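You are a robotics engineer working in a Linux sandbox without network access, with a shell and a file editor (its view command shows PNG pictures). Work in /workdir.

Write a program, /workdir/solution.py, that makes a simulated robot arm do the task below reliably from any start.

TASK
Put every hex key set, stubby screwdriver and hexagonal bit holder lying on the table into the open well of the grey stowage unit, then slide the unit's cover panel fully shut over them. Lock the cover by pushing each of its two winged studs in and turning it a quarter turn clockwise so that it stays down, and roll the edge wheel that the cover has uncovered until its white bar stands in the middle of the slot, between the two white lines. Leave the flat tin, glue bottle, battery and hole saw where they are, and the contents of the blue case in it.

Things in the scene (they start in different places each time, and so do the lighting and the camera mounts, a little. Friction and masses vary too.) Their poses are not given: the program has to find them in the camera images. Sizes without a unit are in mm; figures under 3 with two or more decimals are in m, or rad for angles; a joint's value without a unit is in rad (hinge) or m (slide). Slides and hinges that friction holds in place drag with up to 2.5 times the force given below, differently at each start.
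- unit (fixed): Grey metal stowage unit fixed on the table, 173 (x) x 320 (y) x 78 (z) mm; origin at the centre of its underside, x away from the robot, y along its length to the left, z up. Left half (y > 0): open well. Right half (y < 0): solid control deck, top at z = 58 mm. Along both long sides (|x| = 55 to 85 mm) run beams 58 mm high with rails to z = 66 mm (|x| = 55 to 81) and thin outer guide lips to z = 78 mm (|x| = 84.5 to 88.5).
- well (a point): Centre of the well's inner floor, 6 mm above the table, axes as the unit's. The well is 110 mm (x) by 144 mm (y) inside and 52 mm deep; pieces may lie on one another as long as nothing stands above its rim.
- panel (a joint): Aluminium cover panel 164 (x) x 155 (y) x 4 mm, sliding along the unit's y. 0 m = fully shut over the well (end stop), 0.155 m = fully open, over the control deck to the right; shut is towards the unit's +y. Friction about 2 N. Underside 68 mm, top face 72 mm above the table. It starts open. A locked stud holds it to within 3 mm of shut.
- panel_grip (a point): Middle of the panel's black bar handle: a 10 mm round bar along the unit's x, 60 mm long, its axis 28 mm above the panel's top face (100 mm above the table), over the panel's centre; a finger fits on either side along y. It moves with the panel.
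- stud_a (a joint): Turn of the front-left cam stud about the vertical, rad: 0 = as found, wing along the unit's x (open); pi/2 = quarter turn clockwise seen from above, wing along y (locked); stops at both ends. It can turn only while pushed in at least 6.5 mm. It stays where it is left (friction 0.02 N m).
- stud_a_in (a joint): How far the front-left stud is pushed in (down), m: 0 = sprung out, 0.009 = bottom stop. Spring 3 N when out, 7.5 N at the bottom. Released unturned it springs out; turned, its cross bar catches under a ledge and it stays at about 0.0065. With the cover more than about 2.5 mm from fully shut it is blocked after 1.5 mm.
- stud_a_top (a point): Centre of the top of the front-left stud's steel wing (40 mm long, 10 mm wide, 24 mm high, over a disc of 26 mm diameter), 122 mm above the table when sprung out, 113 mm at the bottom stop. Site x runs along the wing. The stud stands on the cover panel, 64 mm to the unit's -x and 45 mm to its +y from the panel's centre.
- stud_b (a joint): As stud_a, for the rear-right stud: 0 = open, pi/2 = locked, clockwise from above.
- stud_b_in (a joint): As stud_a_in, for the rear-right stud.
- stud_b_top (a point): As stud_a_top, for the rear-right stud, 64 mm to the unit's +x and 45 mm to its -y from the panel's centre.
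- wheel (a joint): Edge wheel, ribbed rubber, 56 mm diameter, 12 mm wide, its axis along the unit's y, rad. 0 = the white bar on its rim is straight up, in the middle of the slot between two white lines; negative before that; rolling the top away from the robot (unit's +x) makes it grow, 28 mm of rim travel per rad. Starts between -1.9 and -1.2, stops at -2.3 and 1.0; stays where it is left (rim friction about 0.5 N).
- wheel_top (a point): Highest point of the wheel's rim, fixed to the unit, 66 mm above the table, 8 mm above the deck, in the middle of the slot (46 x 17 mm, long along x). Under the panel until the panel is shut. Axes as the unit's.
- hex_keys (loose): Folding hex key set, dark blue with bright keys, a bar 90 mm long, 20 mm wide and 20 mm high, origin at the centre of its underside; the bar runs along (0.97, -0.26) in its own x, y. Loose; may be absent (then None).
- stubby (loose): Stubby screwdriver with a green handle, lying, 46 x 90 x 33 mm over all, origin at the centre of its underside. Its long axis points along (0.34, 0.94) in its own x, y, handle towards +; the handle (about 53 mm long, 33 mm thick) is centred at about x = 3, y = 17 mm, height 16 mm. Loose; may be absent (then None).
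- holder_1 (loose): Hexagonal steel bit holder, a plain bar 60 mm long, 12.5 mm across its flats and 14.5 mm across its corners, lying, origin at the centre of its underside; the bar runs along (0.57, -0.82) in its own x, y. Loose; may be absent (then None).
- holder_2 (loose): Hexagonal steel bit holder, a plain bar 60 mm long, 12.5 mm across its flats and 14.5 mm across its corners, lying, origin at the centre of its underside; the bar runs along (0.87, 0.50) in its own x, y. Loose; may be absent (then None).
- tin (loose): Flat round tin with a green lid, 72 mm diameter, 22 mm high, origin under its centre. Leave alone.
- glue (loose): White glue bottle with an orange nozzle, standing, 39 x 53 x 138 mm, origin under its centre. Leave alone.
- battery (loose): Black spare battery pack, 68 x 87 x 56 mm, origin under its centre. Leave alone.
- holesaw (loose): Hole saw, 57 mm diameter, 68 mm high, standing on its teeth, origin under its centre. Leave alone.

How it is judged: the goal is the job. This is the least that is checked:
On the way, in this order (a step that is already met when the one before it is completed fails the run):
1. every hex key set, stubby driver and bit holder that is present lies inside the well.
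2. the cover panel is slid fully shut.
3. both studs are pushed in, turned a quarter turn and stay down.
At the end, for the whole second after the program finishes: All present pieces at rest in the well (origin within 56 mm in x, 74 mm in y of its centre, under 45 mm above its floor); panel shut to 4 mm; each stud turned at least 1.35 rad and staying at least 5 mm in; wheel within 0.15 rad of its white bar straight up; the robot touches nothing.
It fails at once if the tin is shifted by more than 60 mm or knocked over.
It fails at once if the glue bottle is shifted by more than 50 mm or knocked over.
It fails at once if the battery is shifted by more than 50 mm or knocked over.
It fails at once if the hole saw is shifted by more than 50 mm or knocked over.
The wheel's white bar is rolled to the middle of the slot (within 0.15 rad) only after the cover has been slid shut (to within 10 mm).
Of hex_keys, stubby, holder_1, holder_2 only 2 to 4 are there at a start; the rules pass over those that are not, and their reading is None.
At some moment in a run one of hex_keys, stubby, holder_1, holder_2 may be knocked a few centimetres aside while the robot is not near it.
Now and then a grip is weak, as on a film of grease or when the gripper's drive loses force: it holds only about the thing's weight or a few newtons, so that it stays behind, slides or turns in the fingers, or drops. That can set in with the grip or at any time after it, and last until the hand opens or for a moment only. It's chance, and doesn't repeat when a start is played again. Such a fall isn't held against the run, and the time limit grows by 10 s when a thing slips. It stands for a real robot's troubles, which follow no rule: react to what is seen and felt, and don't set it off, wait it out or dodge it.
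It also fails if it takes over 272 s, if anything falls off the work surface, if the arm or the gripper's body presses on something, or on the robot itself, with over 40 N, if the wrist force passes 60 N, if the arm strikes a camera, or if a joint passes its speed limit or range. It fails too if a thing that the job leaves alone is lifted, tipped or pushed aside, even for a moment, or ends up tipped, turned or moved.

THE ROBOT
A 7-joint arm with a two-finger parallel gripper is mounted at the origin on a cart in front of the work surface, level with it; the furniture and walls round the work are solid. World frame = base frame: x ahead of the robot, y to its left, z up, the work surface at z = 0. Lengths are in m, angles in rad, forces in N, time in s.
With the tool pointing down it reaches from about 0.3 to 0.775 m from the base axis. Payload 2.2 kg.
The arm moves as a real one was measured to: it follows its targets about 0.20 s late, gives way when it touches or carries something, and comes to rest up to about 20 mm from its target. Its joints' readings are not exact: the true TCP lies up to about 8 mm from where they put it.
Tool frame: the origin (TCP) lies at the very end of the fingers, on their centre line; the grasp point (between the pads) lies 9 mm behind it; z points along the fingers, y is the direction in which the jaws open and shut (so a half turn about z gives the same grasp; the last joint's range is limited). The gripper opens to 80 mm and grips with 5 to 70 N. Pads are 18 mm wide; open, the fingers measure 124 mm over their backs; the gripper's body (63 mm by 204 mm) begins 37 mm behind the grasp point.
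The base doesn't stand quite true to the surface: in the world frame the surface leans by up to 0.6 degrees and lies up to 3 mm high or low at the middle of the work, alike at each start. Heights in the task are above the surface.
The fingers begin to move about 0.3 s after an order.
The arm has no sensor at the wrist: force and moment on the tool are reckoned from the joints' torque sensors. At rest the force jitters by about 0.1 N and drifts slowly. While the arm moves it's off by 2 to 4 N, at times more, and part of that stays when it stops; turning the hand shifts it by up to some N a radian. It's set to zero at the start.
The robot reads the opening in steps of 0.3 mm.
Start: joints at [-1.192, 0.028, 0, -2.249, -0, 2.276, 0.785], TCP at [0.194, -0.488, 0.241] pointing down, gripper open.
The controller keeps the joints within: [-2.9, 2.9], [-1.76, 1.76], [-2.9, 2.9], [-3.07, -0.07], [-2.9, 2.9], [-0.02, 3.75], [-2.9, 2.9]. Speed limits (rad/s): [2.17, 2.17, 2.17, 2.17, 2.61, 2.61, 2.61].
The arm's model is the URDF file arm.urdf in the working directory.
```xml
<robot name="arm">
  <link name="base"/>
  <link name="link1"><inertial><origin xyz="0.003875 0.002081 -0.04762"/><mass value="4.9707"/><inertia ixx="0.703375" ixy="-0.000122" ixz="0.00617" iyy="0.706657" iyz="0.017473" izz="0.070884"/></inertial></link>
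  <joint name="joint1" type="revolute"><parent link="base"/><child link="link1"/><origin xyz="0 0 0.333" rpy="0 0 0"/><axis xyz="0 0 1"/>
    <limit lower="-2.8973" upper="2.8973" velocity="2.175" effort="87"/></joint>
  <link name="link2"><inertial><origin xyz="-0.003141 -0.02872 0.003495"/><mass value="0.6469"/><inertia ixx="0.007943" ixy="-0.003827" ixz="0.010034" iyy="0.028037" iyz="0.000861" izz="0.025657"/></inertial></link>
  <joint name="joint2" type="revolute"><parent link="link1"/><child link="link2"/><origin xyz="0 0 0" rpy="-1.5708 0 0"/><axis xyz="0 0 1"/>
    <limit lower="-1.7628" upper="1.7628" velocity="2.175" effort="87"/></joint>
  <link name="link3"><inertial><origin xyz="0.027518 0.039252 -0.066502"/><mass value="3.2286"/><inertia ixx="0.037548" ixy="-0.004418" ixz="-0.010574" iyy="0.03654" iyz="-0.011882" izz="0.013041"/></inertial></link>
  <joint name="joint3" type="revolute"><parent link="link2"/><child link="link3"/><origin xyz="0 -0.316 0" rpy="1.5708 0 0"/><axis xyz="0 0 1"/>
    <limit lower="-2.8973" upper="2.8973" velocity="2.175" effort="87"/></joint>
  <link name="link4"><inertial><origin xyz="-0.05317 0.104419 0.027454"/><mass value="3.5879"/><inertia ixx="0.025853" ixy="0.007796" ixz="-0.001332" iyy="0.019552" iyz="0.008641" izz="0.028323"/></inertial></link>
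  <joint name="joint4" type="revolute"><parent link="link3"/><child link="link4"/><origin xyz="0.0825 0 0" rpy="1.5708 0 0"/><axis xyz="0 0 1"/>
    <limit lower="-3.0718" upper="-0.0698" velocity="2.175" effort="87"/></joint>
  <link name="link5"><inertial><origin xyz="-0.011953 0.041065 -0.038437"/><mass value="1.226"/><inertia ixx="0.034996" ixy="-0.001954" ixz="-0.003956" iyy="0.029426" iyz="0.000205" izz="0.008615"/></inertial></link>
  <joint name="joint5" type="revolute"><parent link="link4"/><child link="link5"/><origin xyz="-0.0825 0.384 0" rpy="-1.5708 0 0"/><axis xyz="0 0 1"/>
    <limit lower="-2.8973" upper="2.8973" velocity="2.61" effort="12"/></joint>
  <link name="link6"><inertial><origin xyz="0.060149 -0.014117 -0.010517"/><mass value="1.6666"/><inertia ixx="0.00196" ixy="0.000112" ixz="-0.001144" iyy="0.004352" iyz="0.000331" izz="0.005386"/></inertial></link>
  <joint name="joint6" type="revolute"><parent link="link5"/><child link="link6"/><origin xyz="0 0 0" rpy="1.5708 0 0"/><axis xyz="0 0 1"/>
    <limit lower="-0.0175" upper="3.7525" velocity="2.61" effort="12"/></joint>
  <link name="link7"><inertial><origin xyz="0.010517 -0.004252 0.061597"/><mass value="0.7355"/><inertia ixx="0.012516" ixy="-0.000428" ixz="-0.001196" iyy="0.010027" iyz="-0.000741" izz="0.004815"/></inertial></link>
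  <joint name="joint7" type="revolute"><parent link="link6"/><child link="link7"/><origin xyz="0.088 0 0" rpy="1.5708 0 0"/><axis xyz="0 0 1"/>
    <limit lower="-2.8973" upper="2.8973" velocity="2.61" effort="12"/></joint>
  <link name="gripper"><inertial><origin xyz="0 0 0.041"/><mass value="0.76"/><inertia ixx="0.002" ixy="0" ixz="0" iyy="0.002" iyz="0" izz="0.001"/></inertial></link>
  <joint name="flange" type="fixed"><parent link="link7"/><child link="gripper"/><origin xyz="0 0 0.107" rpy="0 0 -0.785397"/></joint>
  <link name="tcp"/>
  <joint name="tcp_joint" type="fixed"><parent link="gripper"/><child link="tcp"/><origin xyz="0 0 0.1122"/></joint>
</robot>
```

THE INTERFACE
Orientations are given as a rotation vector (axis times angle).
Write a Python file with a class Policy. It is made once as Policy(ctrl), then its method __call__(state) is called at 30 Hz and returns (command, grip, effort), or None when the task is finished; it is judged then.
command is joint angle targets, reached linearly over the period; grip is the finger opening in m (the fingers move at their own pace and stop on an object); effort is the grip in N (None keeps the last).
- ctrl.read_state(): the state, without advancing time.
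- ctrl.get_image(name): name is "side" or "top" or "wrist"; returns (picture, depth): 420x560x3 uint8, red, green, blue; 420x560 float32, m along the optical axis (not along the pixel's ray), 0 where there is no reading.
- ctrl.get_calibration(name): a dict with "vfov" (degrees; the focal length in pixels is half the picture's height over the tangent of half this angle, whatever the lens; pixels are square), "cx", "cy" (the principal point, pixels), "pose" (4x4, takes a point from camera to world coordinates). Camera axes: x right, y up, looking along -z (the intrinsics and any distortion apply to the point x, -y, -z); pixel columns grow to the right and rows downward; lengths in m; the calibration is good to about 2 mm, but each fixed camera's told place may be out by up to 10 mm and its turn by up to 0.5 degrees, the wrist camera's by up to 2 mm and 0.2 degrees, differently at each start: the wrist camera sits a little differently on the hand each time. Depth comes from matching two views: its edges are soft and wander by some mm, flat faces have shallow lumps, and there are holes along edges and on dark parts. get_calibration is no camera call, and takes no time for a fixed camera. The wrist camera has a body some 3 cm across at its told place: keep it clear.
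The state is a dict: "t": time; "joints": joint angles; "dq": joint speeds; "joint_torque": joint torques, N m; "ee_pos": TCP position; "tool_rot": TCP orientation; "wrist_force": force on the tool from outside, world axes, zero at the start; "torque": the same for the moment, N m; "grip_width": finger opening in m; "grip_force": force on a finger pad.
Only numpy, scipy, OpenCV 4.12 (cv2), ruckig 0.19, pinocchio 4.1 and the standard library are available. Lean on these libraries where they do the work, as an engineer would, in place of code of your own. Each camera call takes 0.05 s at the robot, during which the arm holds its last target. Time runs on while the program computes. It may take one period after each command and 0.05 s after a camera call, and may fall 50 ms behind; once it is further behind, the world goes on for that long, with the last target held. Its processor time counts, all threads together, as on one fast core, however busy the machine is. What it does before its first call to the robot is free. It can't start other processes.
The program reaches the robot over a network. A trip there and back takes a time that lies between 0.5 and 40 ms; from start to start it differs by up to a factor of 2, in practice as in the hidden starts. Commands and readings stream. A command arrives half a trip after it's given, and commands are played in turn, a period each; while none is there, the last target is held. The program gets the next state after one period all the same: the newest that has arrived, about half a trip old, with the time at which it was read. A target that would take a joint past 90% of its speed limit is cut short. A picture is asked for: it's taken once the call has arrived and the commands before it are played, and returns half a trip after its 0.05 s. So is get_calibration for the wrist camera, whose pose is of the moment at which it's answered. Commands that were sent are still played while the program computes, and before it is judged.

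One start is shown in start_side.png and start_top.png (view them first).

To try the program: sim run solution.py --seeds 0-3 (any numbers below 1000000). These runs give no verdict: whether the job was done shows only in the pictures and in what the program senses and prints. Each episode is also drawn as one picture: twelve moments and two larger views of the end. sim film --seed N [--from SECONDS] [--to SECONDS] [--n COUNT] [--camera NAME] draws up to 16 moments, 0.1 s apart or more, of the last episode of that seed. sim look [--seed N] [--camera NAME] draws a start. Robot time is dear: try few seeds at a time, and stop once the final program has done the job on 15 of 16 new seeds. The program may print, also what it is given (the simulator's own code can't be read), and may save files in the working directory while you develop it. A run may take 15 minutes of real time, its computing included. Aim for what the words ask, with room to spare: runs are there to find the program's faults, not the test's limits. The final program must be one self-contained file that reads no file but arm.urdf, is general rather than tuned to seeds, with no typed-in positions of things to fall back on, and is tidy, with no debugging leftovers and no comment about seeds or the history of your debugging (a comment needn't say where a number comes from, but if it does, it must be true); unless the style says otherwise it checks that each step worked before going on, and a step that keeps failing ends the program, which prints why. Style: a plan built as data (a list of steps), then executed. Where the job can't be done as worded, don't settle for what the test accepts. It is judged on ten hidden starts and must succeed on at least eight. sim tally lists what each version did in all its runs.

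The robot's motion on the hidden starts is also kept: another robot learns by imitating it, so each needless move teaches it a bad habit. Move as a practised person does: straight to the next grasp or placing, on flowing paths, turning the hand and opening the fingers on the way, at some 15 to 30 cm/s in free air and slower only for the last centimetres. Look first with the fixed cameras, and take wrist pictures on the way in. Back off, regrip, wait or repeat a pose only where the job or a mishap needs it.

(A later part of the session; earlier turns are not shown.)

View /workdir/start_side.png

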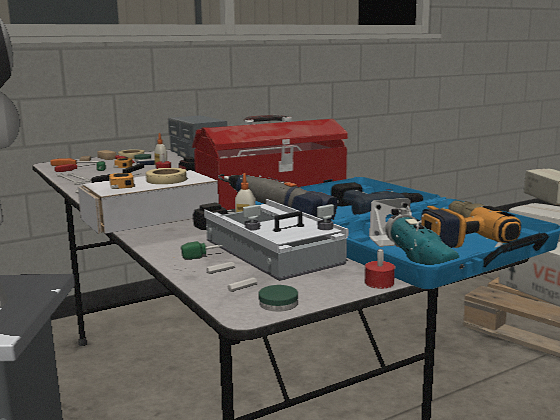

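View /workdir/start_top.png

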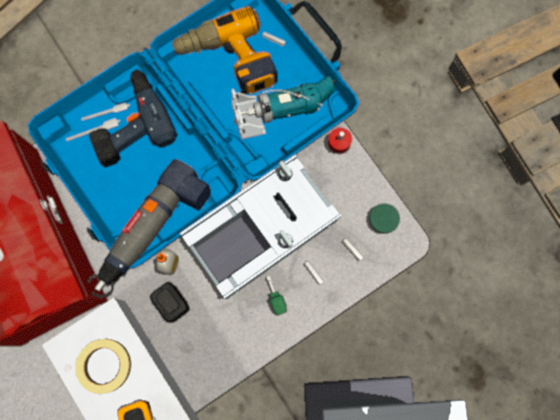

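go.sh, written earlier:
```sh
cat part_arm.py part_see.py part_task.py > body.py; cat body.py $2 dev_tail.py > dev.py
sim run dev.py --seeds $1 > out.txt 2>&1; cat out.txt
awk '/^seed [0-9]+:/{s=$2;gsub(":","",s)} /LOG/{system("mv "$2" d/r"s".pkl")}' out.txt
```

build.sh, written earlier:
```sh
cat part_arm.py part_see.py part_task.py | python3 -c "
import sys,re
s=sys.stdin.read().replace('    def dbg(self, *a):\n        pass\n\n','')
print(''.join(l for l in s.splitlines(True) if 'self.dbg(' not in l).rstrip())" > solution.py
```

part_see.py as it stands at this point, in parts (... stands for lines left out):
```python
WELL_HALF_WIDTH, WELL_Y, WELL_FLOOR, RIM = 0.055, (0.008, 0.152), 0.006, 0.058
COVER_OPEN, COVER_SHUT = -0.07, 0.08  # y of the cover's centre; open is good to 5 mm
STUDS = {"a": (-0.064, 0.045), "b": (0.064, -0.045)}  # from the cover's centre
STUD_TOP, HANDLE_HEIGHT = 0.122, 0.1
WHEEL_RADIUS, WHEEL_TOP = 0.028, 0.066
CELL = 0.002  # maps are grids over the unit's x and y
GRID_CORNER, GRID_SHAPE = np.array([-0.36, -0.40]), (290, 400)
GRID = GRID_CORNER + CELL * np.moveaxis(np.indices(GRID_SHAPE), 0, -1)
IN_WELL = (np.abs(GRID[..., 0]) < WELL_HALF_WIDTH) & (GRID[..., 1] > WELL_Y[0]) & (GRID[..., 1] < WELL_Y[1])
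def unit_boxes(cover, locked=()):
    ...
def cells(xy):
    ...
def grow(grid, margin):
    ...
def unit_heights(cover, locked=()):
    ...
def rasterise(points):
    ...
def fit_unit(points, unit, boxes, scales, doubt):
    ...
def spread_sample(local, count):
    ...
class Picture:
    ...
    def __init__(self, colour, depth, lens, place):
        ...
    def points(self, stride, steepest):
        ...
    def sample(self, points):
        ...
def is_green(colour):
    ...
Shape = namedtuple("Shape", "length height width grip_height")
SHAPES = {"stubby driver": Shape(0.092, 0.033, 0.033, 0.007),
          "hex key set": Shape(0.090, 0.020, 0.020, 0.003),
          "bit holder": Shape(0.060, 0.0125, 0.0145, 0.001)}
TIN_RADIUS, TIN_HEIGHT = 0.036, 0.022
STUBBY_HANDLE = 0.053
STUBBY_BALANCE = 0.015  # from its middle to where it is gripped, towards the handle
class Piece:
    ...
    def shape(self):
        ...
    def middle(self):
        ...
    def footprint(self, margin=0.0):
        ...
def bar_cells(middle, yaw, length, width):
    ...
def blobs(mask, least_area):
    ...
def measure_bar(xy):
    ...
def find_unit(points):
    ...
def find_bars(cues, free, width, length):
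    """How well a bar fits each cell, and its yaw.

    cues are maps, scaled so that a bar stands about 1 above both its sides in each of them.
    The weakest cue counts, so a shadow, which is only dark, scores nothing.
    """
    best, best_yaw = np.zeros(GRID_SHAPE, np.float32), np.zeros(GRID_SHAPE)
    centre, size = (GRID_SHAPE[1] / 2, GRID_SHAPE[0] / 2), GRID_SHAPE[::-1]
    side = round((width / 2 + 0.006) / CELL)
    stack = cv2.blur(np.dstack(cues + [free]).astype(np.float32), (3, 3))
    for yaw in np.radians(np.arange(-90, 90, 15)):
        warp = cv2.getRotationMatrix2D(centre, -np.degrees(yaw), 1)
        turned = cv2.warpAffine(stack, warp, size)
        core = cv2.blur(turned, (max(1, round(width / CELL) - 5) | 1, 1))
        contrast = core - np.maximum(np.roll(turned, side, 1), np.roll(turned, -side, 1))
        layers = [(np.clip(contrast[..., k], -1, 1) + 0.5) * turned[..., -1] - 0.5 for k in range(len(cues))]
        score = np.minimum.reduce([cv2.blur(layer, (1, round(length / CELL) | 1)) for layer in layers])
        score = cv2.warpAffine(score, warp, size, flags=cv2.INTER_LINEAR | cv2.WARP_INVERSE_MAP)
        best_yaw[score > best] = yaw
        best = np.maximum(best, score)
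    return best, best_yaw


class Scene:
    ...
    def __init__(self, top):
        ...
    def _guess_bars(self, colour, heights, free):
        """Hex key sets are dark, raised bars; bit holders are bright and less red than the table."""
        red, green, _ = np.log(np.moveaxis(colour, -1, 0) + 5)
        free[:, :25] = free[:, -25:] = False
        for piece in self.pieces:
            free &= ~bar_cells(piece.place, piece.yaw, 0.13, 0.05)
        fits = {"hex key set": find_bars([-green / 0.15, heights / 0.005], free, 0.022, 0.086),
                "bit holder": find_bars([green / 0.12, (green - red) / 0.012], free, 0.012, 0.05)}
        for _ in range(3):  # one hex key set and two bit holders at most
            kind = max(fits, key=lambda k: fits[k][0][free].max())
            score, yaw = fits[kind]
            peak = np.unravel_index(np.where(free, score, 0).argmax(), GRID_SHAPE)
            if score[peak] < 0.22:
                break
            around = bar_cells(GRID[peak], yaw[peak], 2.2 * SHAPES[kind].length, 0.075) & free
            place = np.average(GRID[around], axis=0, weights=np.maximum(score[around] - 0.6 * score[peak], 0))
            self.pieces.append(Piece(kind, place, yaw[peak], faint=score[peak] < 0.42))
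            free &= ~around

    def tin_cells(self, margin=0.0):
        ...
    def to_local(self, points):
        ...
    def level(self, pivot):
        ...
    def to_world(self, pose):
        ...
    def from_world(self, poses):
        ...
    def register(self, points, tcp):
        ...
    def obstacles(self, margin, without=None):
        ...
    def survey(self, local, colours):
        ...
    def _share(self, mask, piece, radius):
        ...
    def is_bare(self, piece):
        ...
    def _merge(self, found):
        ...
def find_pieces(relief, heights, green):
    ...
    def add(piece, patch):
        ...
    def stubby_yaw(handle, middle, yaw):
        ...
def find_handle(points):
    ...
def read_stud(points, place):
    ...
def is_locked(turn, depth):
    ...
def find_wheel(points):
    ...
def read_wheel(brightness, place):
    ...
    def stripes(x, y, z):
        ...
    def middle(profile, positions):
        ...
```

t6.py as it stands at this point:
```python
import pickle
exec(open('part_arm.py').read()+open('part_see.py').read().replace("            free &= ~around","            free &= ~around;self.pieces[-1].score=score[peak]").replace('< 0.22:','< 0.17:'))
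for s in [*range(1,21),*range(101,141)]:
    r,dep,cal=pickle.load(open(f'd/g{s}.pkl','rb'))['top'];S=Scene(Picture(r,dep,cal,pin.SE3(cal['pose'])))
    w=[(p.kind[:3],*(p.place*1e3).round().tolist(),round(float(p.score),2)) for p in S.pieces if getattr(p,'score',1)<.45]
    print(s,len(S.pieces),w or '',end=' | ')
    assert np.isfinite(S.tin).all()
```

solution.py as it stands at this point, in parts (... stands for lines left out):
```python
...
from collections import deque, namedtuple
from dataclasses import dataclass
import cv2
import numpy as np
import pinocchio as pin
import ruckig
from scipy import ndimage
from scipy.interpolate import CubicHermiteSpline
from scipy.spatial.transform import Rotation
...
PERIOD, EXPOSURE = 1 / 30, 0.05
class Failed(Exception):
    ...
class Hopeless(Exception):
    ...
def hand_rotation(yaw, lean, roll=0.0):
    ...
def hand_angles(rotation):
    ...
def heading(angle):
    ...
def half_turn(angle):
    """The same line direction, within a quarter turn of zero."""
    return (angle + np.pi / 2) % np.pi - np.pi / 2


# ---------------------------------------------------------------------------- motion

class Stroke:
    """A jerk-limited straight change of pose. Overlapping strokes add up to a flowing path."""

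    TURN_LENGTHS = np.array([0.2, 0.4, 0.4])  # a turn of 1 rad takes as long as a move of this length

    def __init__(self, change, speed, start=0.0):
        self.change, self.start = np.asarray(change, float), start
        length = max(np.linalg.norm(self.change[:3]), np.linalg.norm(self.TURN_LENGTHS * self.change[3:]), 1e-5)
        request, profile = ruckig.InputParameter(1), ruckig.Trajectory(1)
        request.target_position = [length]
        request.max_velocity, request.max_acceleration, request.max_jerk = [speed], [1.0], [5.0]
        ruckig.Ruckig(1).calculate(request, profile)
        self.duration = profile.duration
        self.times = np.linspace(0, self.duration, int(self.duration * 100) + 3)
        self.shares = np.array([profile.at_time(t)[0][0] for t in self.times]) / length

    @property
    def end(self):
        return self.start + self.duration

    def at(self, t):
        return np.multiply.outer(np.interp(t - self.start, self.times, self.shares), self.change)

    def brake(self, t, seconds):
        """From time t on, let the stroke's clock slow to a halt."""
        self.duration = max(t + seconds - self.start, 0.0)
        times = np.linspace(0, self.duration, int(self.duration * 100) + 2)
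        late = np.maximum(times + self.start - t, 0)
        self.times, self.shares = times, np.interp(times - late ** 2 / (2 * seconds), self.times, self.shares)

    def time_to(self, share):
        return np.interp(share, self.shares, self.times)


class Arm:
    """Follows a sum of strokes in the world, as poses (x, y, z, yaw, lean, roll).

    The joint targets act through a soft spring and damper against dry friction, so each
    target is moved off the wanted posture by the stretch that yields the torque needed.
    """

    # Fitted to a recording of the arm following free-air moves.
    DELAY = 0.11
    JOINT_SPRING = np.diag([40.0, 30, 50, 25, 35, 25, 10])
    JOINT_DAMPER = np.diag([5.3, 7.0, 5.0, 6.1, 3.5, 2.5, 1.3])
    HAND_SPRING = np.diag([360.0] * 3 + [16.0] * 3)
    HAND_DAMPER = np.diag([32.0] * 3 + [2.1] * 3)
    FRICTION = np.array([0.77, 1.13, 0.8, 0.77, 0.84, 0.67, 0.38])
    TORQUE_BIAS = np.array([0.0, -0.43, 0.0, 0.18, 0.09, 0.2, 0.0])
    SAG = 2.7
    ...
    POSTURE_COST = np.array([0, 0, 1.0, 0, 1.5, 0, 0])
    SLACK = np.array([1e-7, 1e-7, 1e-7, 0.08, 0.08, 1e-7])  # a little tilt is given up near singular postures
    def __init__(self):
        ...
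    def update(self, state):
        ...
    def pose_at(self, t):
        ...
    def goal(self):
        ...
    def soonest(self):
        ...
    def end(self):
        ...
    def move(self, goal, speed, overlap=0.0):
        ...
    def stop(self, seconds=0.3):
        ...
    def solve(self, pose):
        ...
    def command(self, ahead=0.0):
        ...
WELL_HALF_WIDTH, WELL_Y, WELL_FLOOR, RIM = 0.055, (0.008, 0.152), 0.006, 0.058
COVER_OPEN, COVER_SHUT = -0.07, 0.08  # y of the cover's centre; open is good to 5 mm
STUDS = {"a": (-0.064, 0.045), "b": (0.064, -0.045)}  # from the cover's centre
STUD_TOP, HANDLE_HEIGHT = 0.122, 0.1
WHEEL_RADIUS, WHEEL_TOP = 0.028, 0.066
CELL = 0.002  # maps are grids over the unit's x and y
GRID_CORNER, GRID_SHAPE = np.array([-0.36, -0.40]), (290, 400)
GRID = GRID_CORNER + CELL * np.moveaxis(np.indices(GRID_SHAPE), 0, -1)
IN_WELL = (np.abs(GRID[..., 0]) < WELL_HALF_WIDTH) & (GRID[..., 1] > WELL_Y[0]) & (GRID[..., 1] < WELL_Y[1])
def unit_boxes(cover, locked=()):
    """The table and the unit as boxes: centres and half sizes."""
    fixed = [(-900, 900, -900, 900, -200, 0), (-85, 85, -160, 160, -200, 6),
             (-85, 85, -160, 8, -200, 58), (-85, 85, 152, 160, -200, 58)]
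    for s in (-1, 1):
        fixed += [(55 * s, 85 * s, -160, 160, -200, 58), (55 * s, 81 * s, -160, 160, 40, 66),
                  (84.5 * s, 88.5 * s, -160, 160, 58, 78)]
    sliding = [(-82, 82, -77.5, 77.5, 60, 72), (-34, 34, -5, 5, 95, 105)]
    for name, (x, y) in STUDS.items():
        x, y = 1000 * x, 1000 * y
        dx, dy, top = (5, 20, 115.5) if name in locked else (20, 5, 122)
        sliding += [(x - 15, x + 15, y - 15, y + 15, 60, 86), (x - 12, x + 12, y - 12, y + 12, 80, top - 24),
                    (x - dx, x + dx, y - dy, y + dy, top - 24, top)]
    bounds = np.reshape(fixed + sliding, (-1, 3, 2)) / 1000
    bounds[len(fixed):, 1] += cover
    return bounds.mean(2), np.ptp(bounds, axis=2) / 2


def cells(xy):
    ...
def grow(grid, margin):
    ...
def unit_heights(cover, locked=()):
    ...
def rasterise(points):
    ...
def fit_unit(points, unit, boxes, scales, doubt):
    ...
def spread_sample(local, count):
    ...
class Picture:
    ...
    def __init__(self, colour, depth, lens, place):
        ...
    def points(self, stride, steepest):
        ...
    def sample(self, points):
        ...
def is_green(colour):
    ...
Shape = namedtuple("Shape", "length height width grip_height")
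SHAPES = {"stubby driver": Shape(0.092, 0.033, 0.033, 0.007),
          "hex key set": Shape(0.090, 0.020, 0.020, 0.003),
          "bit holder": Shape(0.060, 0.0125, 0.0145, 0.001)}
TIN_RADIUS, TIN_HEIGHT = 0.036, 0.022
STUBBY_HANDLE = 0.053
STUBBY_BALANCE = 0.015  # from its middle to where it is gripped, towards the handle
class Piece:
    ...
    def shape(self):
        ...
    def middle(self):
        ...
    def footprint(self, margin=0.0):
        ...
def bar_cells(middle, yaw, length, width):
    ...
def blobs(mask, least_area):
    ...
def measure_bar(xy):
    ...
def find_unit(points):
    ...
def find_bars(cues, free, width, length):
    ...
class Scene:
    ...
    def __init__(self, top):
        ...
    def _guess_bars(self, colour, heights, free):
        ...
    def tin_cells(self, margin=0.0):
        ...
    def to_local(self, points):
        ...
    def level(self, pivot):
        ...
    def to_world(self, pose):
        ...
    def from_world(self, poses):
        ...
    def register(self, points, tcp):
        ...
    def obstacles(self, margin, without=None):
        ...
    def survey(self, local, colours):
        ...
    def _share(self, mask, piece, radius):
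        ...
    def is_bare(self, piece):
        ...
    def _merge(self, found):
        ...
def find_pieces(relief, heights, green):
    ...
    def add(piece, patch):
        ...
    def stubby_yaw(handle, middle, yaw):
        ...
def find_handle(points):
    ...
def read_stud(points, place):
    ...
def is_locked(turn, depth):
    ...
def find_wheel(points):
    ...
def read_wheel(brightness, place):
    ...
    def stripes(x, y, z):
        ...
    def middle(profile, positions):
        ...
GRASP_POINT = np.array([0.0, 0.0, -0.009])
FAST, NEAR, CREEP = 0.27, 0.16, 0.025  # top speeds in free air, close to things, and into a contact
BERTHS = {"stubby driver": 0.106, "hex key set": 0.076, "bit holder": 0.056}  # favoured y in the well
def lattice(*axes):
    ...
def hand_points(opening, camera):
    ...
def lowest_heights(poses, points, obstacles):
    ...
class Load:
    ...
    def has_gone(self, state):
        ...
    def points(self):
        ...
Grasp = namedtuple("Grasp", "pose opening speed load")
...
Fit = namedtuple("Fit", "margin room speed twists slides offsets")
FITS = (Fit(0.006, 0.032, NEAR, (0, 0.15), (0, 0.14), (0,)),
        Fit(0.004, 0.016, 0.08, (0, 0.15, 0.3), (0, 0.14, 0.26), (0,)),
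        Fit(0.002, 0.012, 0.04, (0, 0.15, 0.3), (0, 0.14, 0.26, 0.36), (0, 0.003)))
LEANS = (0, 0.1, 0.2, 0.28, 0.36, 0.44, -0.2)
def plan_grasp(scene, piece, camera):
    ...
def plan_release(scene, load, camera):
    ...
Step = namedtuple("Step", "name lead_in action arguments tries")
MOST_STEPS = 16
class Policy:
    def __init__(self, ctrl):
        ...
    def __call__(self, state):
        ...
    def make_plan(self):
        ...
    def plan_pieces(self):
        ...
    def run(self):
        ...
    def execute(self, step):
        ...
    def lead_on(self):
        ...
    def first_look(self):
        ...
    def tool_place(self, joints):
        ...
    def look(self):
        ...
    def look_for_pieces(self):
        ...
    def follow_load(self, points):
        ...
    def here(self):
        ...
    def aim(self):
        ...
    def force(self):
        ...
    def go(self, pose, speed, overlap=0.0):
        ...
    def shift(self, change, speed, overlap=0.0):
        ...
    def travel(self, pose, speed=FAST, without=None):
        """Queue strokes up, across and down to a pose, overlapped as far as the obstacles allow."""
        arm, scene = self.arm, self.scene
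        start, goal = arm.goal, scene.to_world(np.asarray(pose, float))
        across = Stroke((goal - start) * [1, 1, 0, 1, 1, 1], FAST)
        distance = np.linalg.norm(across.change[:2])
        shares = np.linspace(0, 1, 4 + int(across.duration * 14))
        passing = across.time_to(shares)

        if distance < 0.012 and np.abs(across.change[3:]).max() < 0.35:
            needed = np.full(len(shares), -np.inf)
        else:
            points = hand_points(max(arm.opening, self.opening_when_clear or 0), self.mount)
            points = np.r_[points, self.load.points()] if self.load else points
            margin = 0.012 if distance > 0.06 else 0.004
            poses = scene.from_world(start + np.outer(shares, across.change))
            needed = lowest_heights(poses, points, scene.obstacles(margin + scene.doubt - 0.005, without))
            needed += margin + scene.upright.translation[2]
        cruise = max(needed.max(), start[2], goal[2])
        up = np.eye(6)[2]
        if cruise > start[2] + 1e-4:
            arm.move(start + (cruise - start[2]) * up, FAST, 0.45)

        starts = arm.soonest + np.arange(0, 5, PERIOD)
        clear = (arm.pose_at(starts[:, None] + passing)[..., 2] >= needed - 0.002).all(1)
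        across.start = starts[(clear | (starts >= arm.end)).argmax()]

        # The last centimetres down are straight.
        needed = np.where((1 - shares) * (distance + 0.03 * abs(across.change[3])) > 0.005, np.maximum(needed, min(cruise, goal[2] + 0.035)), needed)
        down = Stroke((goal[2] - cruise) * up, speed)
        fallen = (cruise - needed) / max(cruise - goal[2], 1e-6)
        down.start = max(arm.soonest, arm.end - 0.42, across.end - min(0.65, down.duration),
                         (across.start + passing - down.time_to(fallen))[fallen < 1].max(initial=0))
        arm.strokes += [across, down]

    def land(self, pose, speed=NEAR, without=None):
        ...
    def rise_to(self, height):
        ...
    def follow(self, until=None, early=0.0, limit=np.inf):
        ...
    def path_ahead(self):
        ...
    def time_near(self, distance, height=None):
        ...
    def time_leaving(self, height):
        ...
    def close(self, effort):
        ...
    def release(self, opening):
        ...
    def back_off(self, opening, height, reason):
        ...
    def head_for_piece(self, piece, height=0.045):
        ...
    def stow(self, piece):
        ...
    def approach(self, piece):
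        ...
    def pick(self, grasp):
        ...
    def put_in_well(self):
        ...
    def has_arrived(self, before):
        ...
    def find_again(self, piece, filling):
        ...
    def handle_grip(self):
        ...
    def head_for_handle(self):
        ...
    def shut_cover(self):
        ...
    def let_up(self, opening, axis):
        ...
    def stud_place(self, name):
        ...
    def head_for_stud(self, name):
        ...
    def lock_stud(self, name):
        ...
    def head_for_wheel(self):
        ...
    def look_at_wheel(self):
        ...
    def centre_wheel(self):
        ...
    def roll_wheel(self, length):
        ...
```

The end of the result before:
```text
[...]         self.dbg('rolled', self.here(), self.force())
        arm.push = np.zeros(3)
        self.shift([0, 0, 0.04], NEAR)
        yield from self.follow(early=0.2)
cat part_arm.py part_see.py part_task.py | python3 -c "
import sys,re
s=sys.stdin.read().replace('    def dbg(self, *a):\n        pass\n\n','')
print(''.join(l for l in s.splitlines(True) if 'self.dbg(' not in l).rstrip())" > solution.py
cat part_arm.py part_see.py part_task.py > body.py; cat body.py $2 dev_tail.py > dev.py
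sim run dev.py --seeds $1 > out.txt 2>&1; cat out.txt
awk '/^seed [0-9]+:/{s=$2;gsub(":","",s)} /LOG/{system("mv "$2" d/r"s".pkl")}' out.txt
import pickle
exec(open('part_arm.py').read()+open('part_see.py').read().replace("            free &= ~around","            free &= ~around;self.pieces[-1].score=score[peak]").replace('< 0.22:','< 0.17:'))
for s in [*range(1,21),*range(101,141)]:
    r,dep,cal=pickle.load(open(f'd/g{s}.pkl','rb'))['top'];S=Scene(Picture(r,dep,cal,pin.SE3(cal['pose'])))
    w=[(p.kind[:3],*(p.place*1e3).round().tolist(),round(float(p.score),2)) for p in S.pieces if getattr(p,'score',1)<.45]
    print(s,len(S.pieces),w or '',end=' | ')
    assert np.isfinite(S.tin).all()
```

```bash
cd /workdir && export OMP_NUM_THREADS=1 OPENBLAS_NUM_THREADS=1
cp part_see.py ps_bak.py
sed -i 's/np.clip(contrast\[..., k\], -1, 1)/np.clip(contrast[..., k], -1, 1.5)/' part_see.py
echo "1.5/0.086"; python3 t6.py; echo
sed -i 's/0.022, 0.086)/0.022, 0.075)/' part_see.py
echo "1.5/0.075"; python3 t6.py
```

```text
1.5/0.086
1 3  | 2 2  | 3 4  | 4 4  | 5 4 [('hex', -223.0, -23.0, 0.2)] | 6 4  | 7 2  | 8 4  | 9 4  | 10 3  | 11 4  | 12 4  | 13 3  | 14 2  | 15 4  | 16 3  | 17 4  | 18 4  | 19 3  | 20 4 [('bit', -226.0, 323.0, 0.17)] | 101 3 [('hex', -181.0, 99.0, 0.21)] | 102 3 [('hex', -199.0, -260.0, 0.25)] | 103 2  | 104 2  | 105 2  | 106 2  | 107 3  | 108 4  | 109 3  | 110 3 [('bit', -143.0, -81.0, 0.18)] | 111 3 [('hex', -175.0, -156.0, 0.38), ('hex', -217.0, -174.0, 0.17)] | 112 3  | 113 4  | 114 4  | 115 4  | 116 3  | 117 2 [('bit', -146.0, 38.0, 0.42)] | 118 3  | 119 4  | 120 2  | 121 3  | 122 2  | 123 4 [('hex', -205.0, 94.0, 0.29)] | 124 3  | 125 4  | 126 4 [('bit', -116.0, 66.0, 0.18)] | 127 4  | 128 3  | 129 3  | 130 3  | 131 3  | 132 4  | 133 3  | 134 2  | 135 2  | 136 3  | 137 4  | 138 4 [('hex', -127.0, 130.0, 0.27)] | 139 3  | 140 4  | 
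1.5/0.075
1 3  | 2 2  | 3 4  | 4 4  | 5 4 [('hex', -222.0, -24.0, 0.21)] | 6 4  | 7 2  | 8 4  | 9 4  | 10 3  | 11 4  | 12 4  | 13 3  | 14 2  | 15 4  | 16 3  | 17 4  | 18 4  | 19 3  | 20 4 [('bit', -226.0, 323.0, 0.17)] | 101 3 [('hex', -190.0, 82.0, 0.18)] | 102 2  | 103 2  | 104 2  | 105 3 [('hex', -149.0, 49.0, 0.19)] | 106 2  | 107 3  | 108 4  | 109 3  | 110 3 [('bit', -143.0, -81.0, 0.18)] | 111 3 [('hex', -217.0, -176.0, 0.18)] | 112 3  | 113 4  | 114 4  | 115 4  | 116 3  | 117 2 [('bit', -146.0, 38.0, 0.42)] | 118 3  | 119 4  | 120 2  | 121 3  | 122 2  | 123 4 [('hex', -203.0, 95.0, 0.37)] | 124 3  | 125 4  | 126 3  | 127 4  | 128 3  | 129 3  | 130 3  | 131 3  | 132 4  | 133 3  | 134 2  | 135 3 [('hex', -203.0, -65.0, 0.18)] | 136 3  | 137 4  | 138 4 [('hex', -126.0, 131.0, 0.27)] | 139 3  | 140 4  |
```

```bash
cd /workdir && python3 - <<'E'
def rep(f,a,b):
    s=open(f).read(); assert s.count(a)==1,(a,s.count(a)); open(f,'w').write(s.replace(a,b))
rep('part_arm.py',"    # Fitted to a recording of the arm following free-air moves.\n","    # A model of how the arm follows its targets in free air.\n")
rep('part_see.py','"""The table and the unit as boxes: centres and half sizes."""','"""The table and the unit as boxes: centres and half sizes. The bounds listed here are in mm."""')
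rep('part_task.py',"""        needed = np.where((1 - shares) * (distance + 0.03 * abs(across.change[3])) > 0.005, np.maximum(needed, min(cruise, goal[2] + 0.035)), needed)
""","""        to_go = (1 - shares) * (distance + 0.03 * abs(across.change[3]))
        needed = np.where(to_go > 0.005, np.maximum(needed, min(cruise, goal[2] + 0.035)), needed)
""")
E
sh build.sh; awk 'length>120{print FILENAME": "FNR": "length}' solution.py; python3 -m pyflakes solution.py 2>&1|head; grep -n -i "dbg\|seed\|pickle" solution.py; md5sum solution.py
time sim run solution.py --seeds 200-203
```

```text
solution.py: 646: 121
solution.py: 667: 126
solution.py: 864: 122
solution.py: 1081: 122
58298467a8398ec0b569374e7ddd5cee  solution.py
seed 200: ran (35.41 s, 1.04 s of it while the program computed)
  peaks (forces smoothed over 0.04 s; joint_speed as a share of its limit): {'wrist_N': 18.43, 'joint_speed': 0.58}
  printed:
    Done.
seed 201: ran (45.12 s, 0.95 s of it while the program computed)
  peaks (forces smoothed over 0.04 s; joint_speed as a share of its limit): {'wrist_N': 18.78, 'joint_speed': 0.63}
  printed:
    Done.
seed 202: ran (35.96 s, 1.68 s of it while the program computed)
  peaks (forces smoothed over 0.04 s; joint_speed as a share of its limit): {'wrist_N': 16.19, 'joint_speed': 0.62}
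  printed:
    Done.
seed 203: ran (36.23 s, 1.52 s of it while the program computed)
  peaks (forces smoothed over 0.04 s; joint_speed as a share of its limit): {'wrist_N': 17.98, 'joint_speed': 0.59}
  printed:
    Done.
seed 200 drawn, picture: /workdir/pics/film_98_200.png
seed 201 drawn, picture: /workdir/pics/film_98_201.png
seed 202 drawn, picture: /workdir/pics/film_98_202.png
seed 203 drawn, picture: /workdir/pics/film_98_203.png
4 run

real	1m35.052s
user	0m0.037s
sys	0m0.008s
```

View /workdir/pics/film_98_200.png

View /workdir/pics/film_98_201.png

View /workdir/pics/film_98_202.png

View /workdir/pics/film_98_203.png

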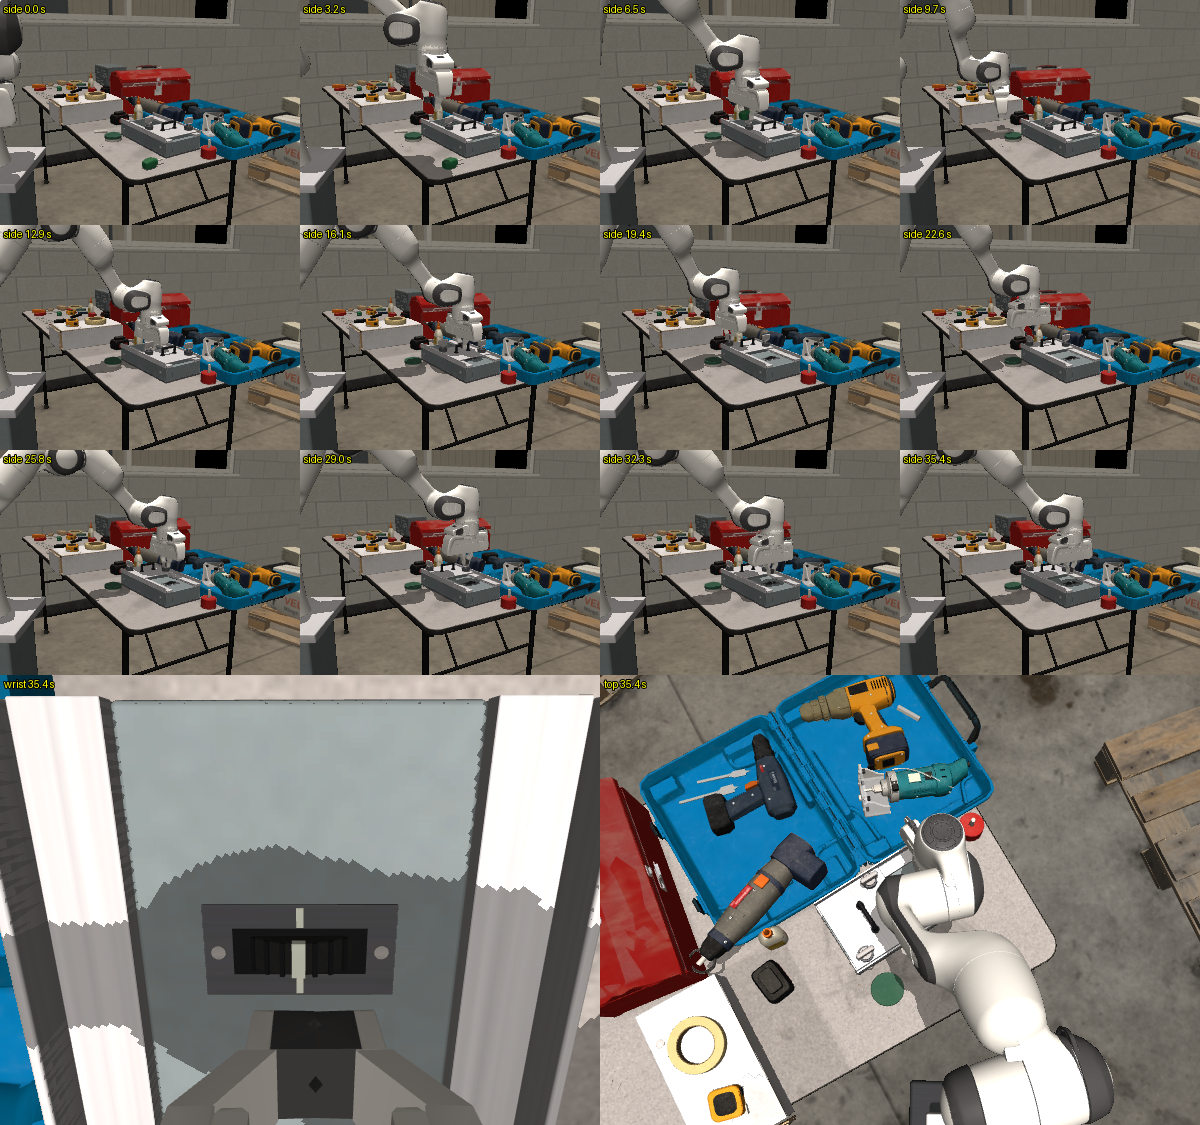

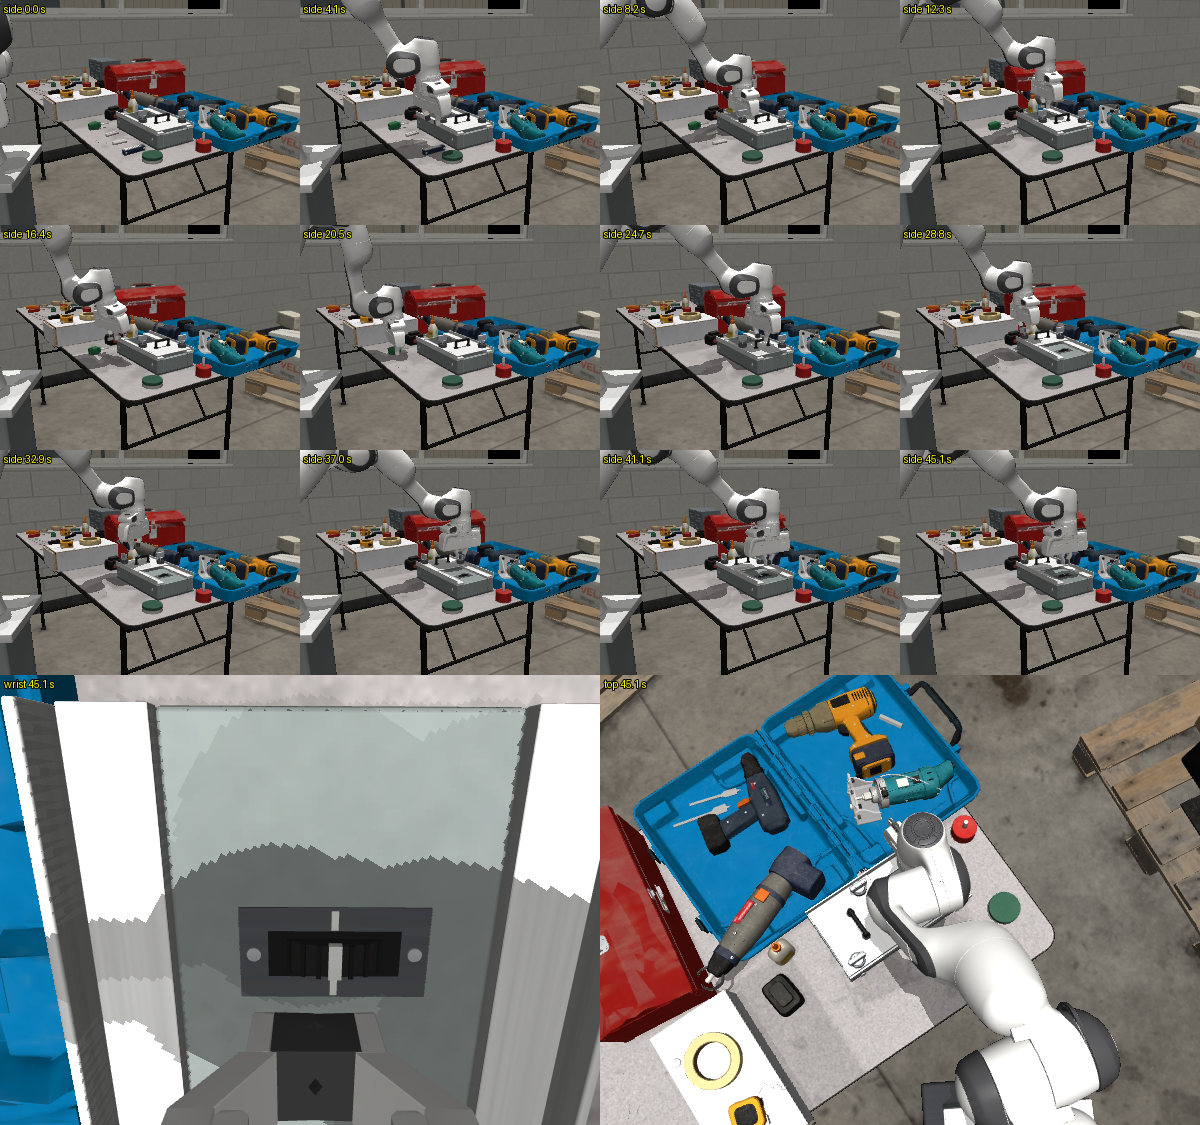

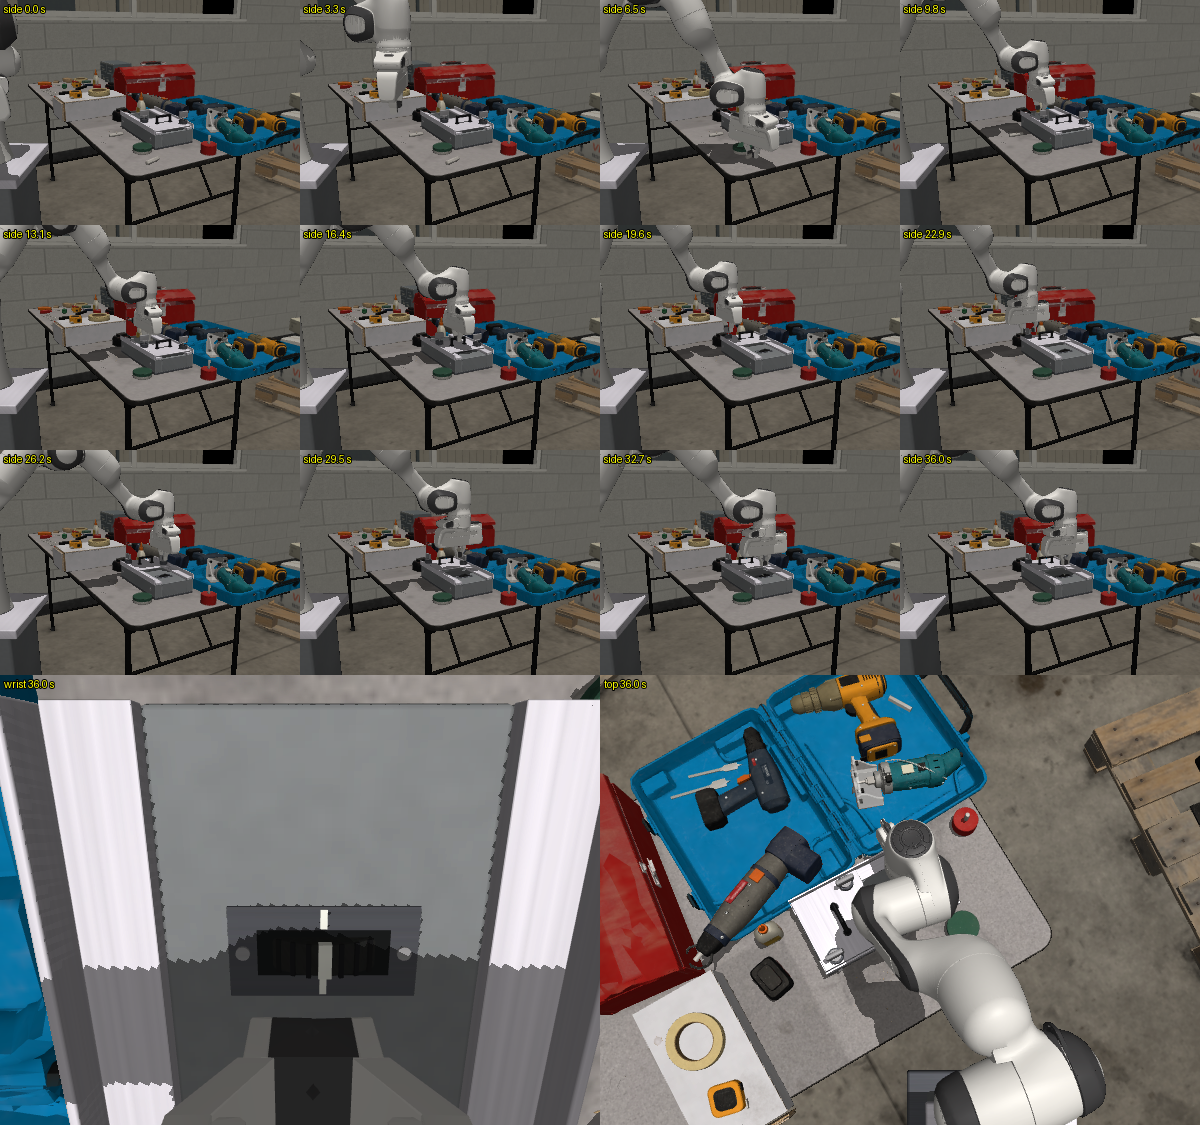

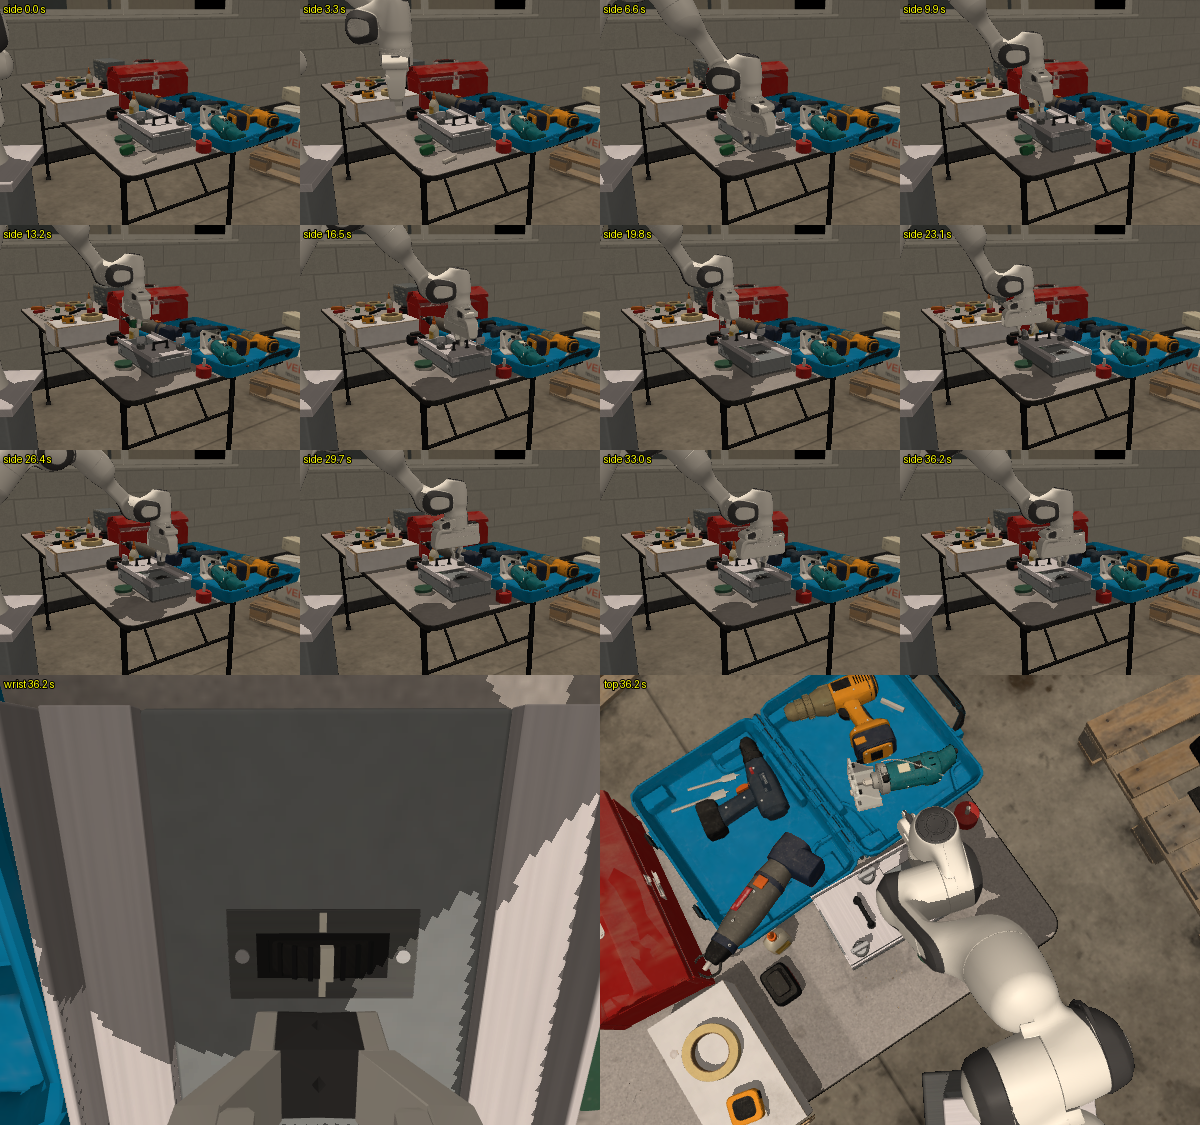

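```bash
cd /workdir && cat inj.py; sh go.sh 33 inj.py | cut -c1-200 | grep -v "load tip\|closed\|release\|grasp" | head -70
```

```text

_P0=Policy
class Policy(_P0):
    """development only: lets go of the piece at a random moment of the carry"""
    def __init__(s,c):
        super().__init__(c);s.rng=np.random.default_rng();s.drops=0;s.when=None;s.until=-1
    def __call__(s,st):
        r=super().__call__(st)
        if r is None: return r
        if s.load and s.when is None and s.drops<3: s.when=st['t']+s.rng.uniform(.05,1.1)
        if s.load and s.when and st['t']>s.when and s.until<s.when:
            s.until=st['t']+.12;s.drops+=1;s.w=st['grip_width']+.006
        if not s.load:
            if s.when and s.until>s.when: print('INJECTED drop at',s.here())
            s.when=None
        if st['t']<s.until: return r[0],s.w,r[2]
        return r
seed 33: ran (48.53 s, 1.02 s of it while the program computed)
  peaks (forces smoothed over 0.04 s; joint_speed as a share of its limit): {'wrist_N': 22.25, 'joint_speed': 0.59}
  printed:
    LOG d/r_179921888075943.pkl
    top [('stu', -185, 224, 0), ('hex', -129, -202, 0), ('bit', -161, 111, 0), ('bit', -166, 9, 0)]
    The hex key set: it slipped out of the fingers
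    Try 1 to stow the hex key set: it does not lie in the well
    The hex key set: it slipped out of the fingers
    INJECTED drop at [-0.0879 -0.0819  0.1382]
    Try 2 to stow the hex key set: it does not lie in the well
    11.5 look again ('hex key set', array([-0.1138, -0.1199]), 0.0, 0.0)
    12.4 look again ('hex key set', array([-0.1138, -0.1199]), 0.0, 0.0)
    13.3 look again ('hex key set', array([-0.1138, -0.1199]), 0.0, 0.0)
    No hex key set lies where one seemed to be, nor near there.
    The bit holder: it slipped out of the fingers
    INJECTED drop at [0.0004 0.0555 0.0816]
    19.1 new area 824
    The bit holder: it slipped out of the fingers
    INJECTED drop at [-0.0114  0.0815  0.0929]
    23.8 new area 848
    29.4 new area 1792
    30.9 handle 0.0095 [-0.0003 -0.0683  0.0914] -0.0672
    32.5 slid 0.1536 -7.192 0.5088
    34.1 stud a [0.0022 0.0016] 0.0027 0.0 cover 0.08
    35.6 pushed 0.0098 0.0096 [-1.5038 -2.4926 14.3814]
    37.2 turned 0.0097 [-9.4862 -3.5966 19.4929] [-1.732   1.5254  0.0735] 0.0098
    38.3 stud a 1.5671 0.0065
    39.6 stud b [ 0.002  -0.0013] 0.005 -0.0 cover 0.08
    41.1 pushed 0.0098 0.0097 [-5.5789 -1.8567 15.6479]
    42.7 turned 0.0098 [-10.4474  -0.1329  18.4242] [-1.1224  1.7432 -0.007 ] 0.0098
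    43.8 stud b 1.5724 0.0065
    44.4 wheel [-0.0008 -0.08  ] None
    45.4 on wheel [-0.0215 -0.0798  0.0649] [-2.6028  0.3416  4.8711]
    46.4 rolled [ 0.0185 -0.0796  0.0666] [-0.0861  1.197   2.8881]
    47.2 wheel [ 0.0001 -0.081 ] 0.0314
    Done.
seed 33 drawn, picture: /workdir/pics/film_99_33.png
1 run
```

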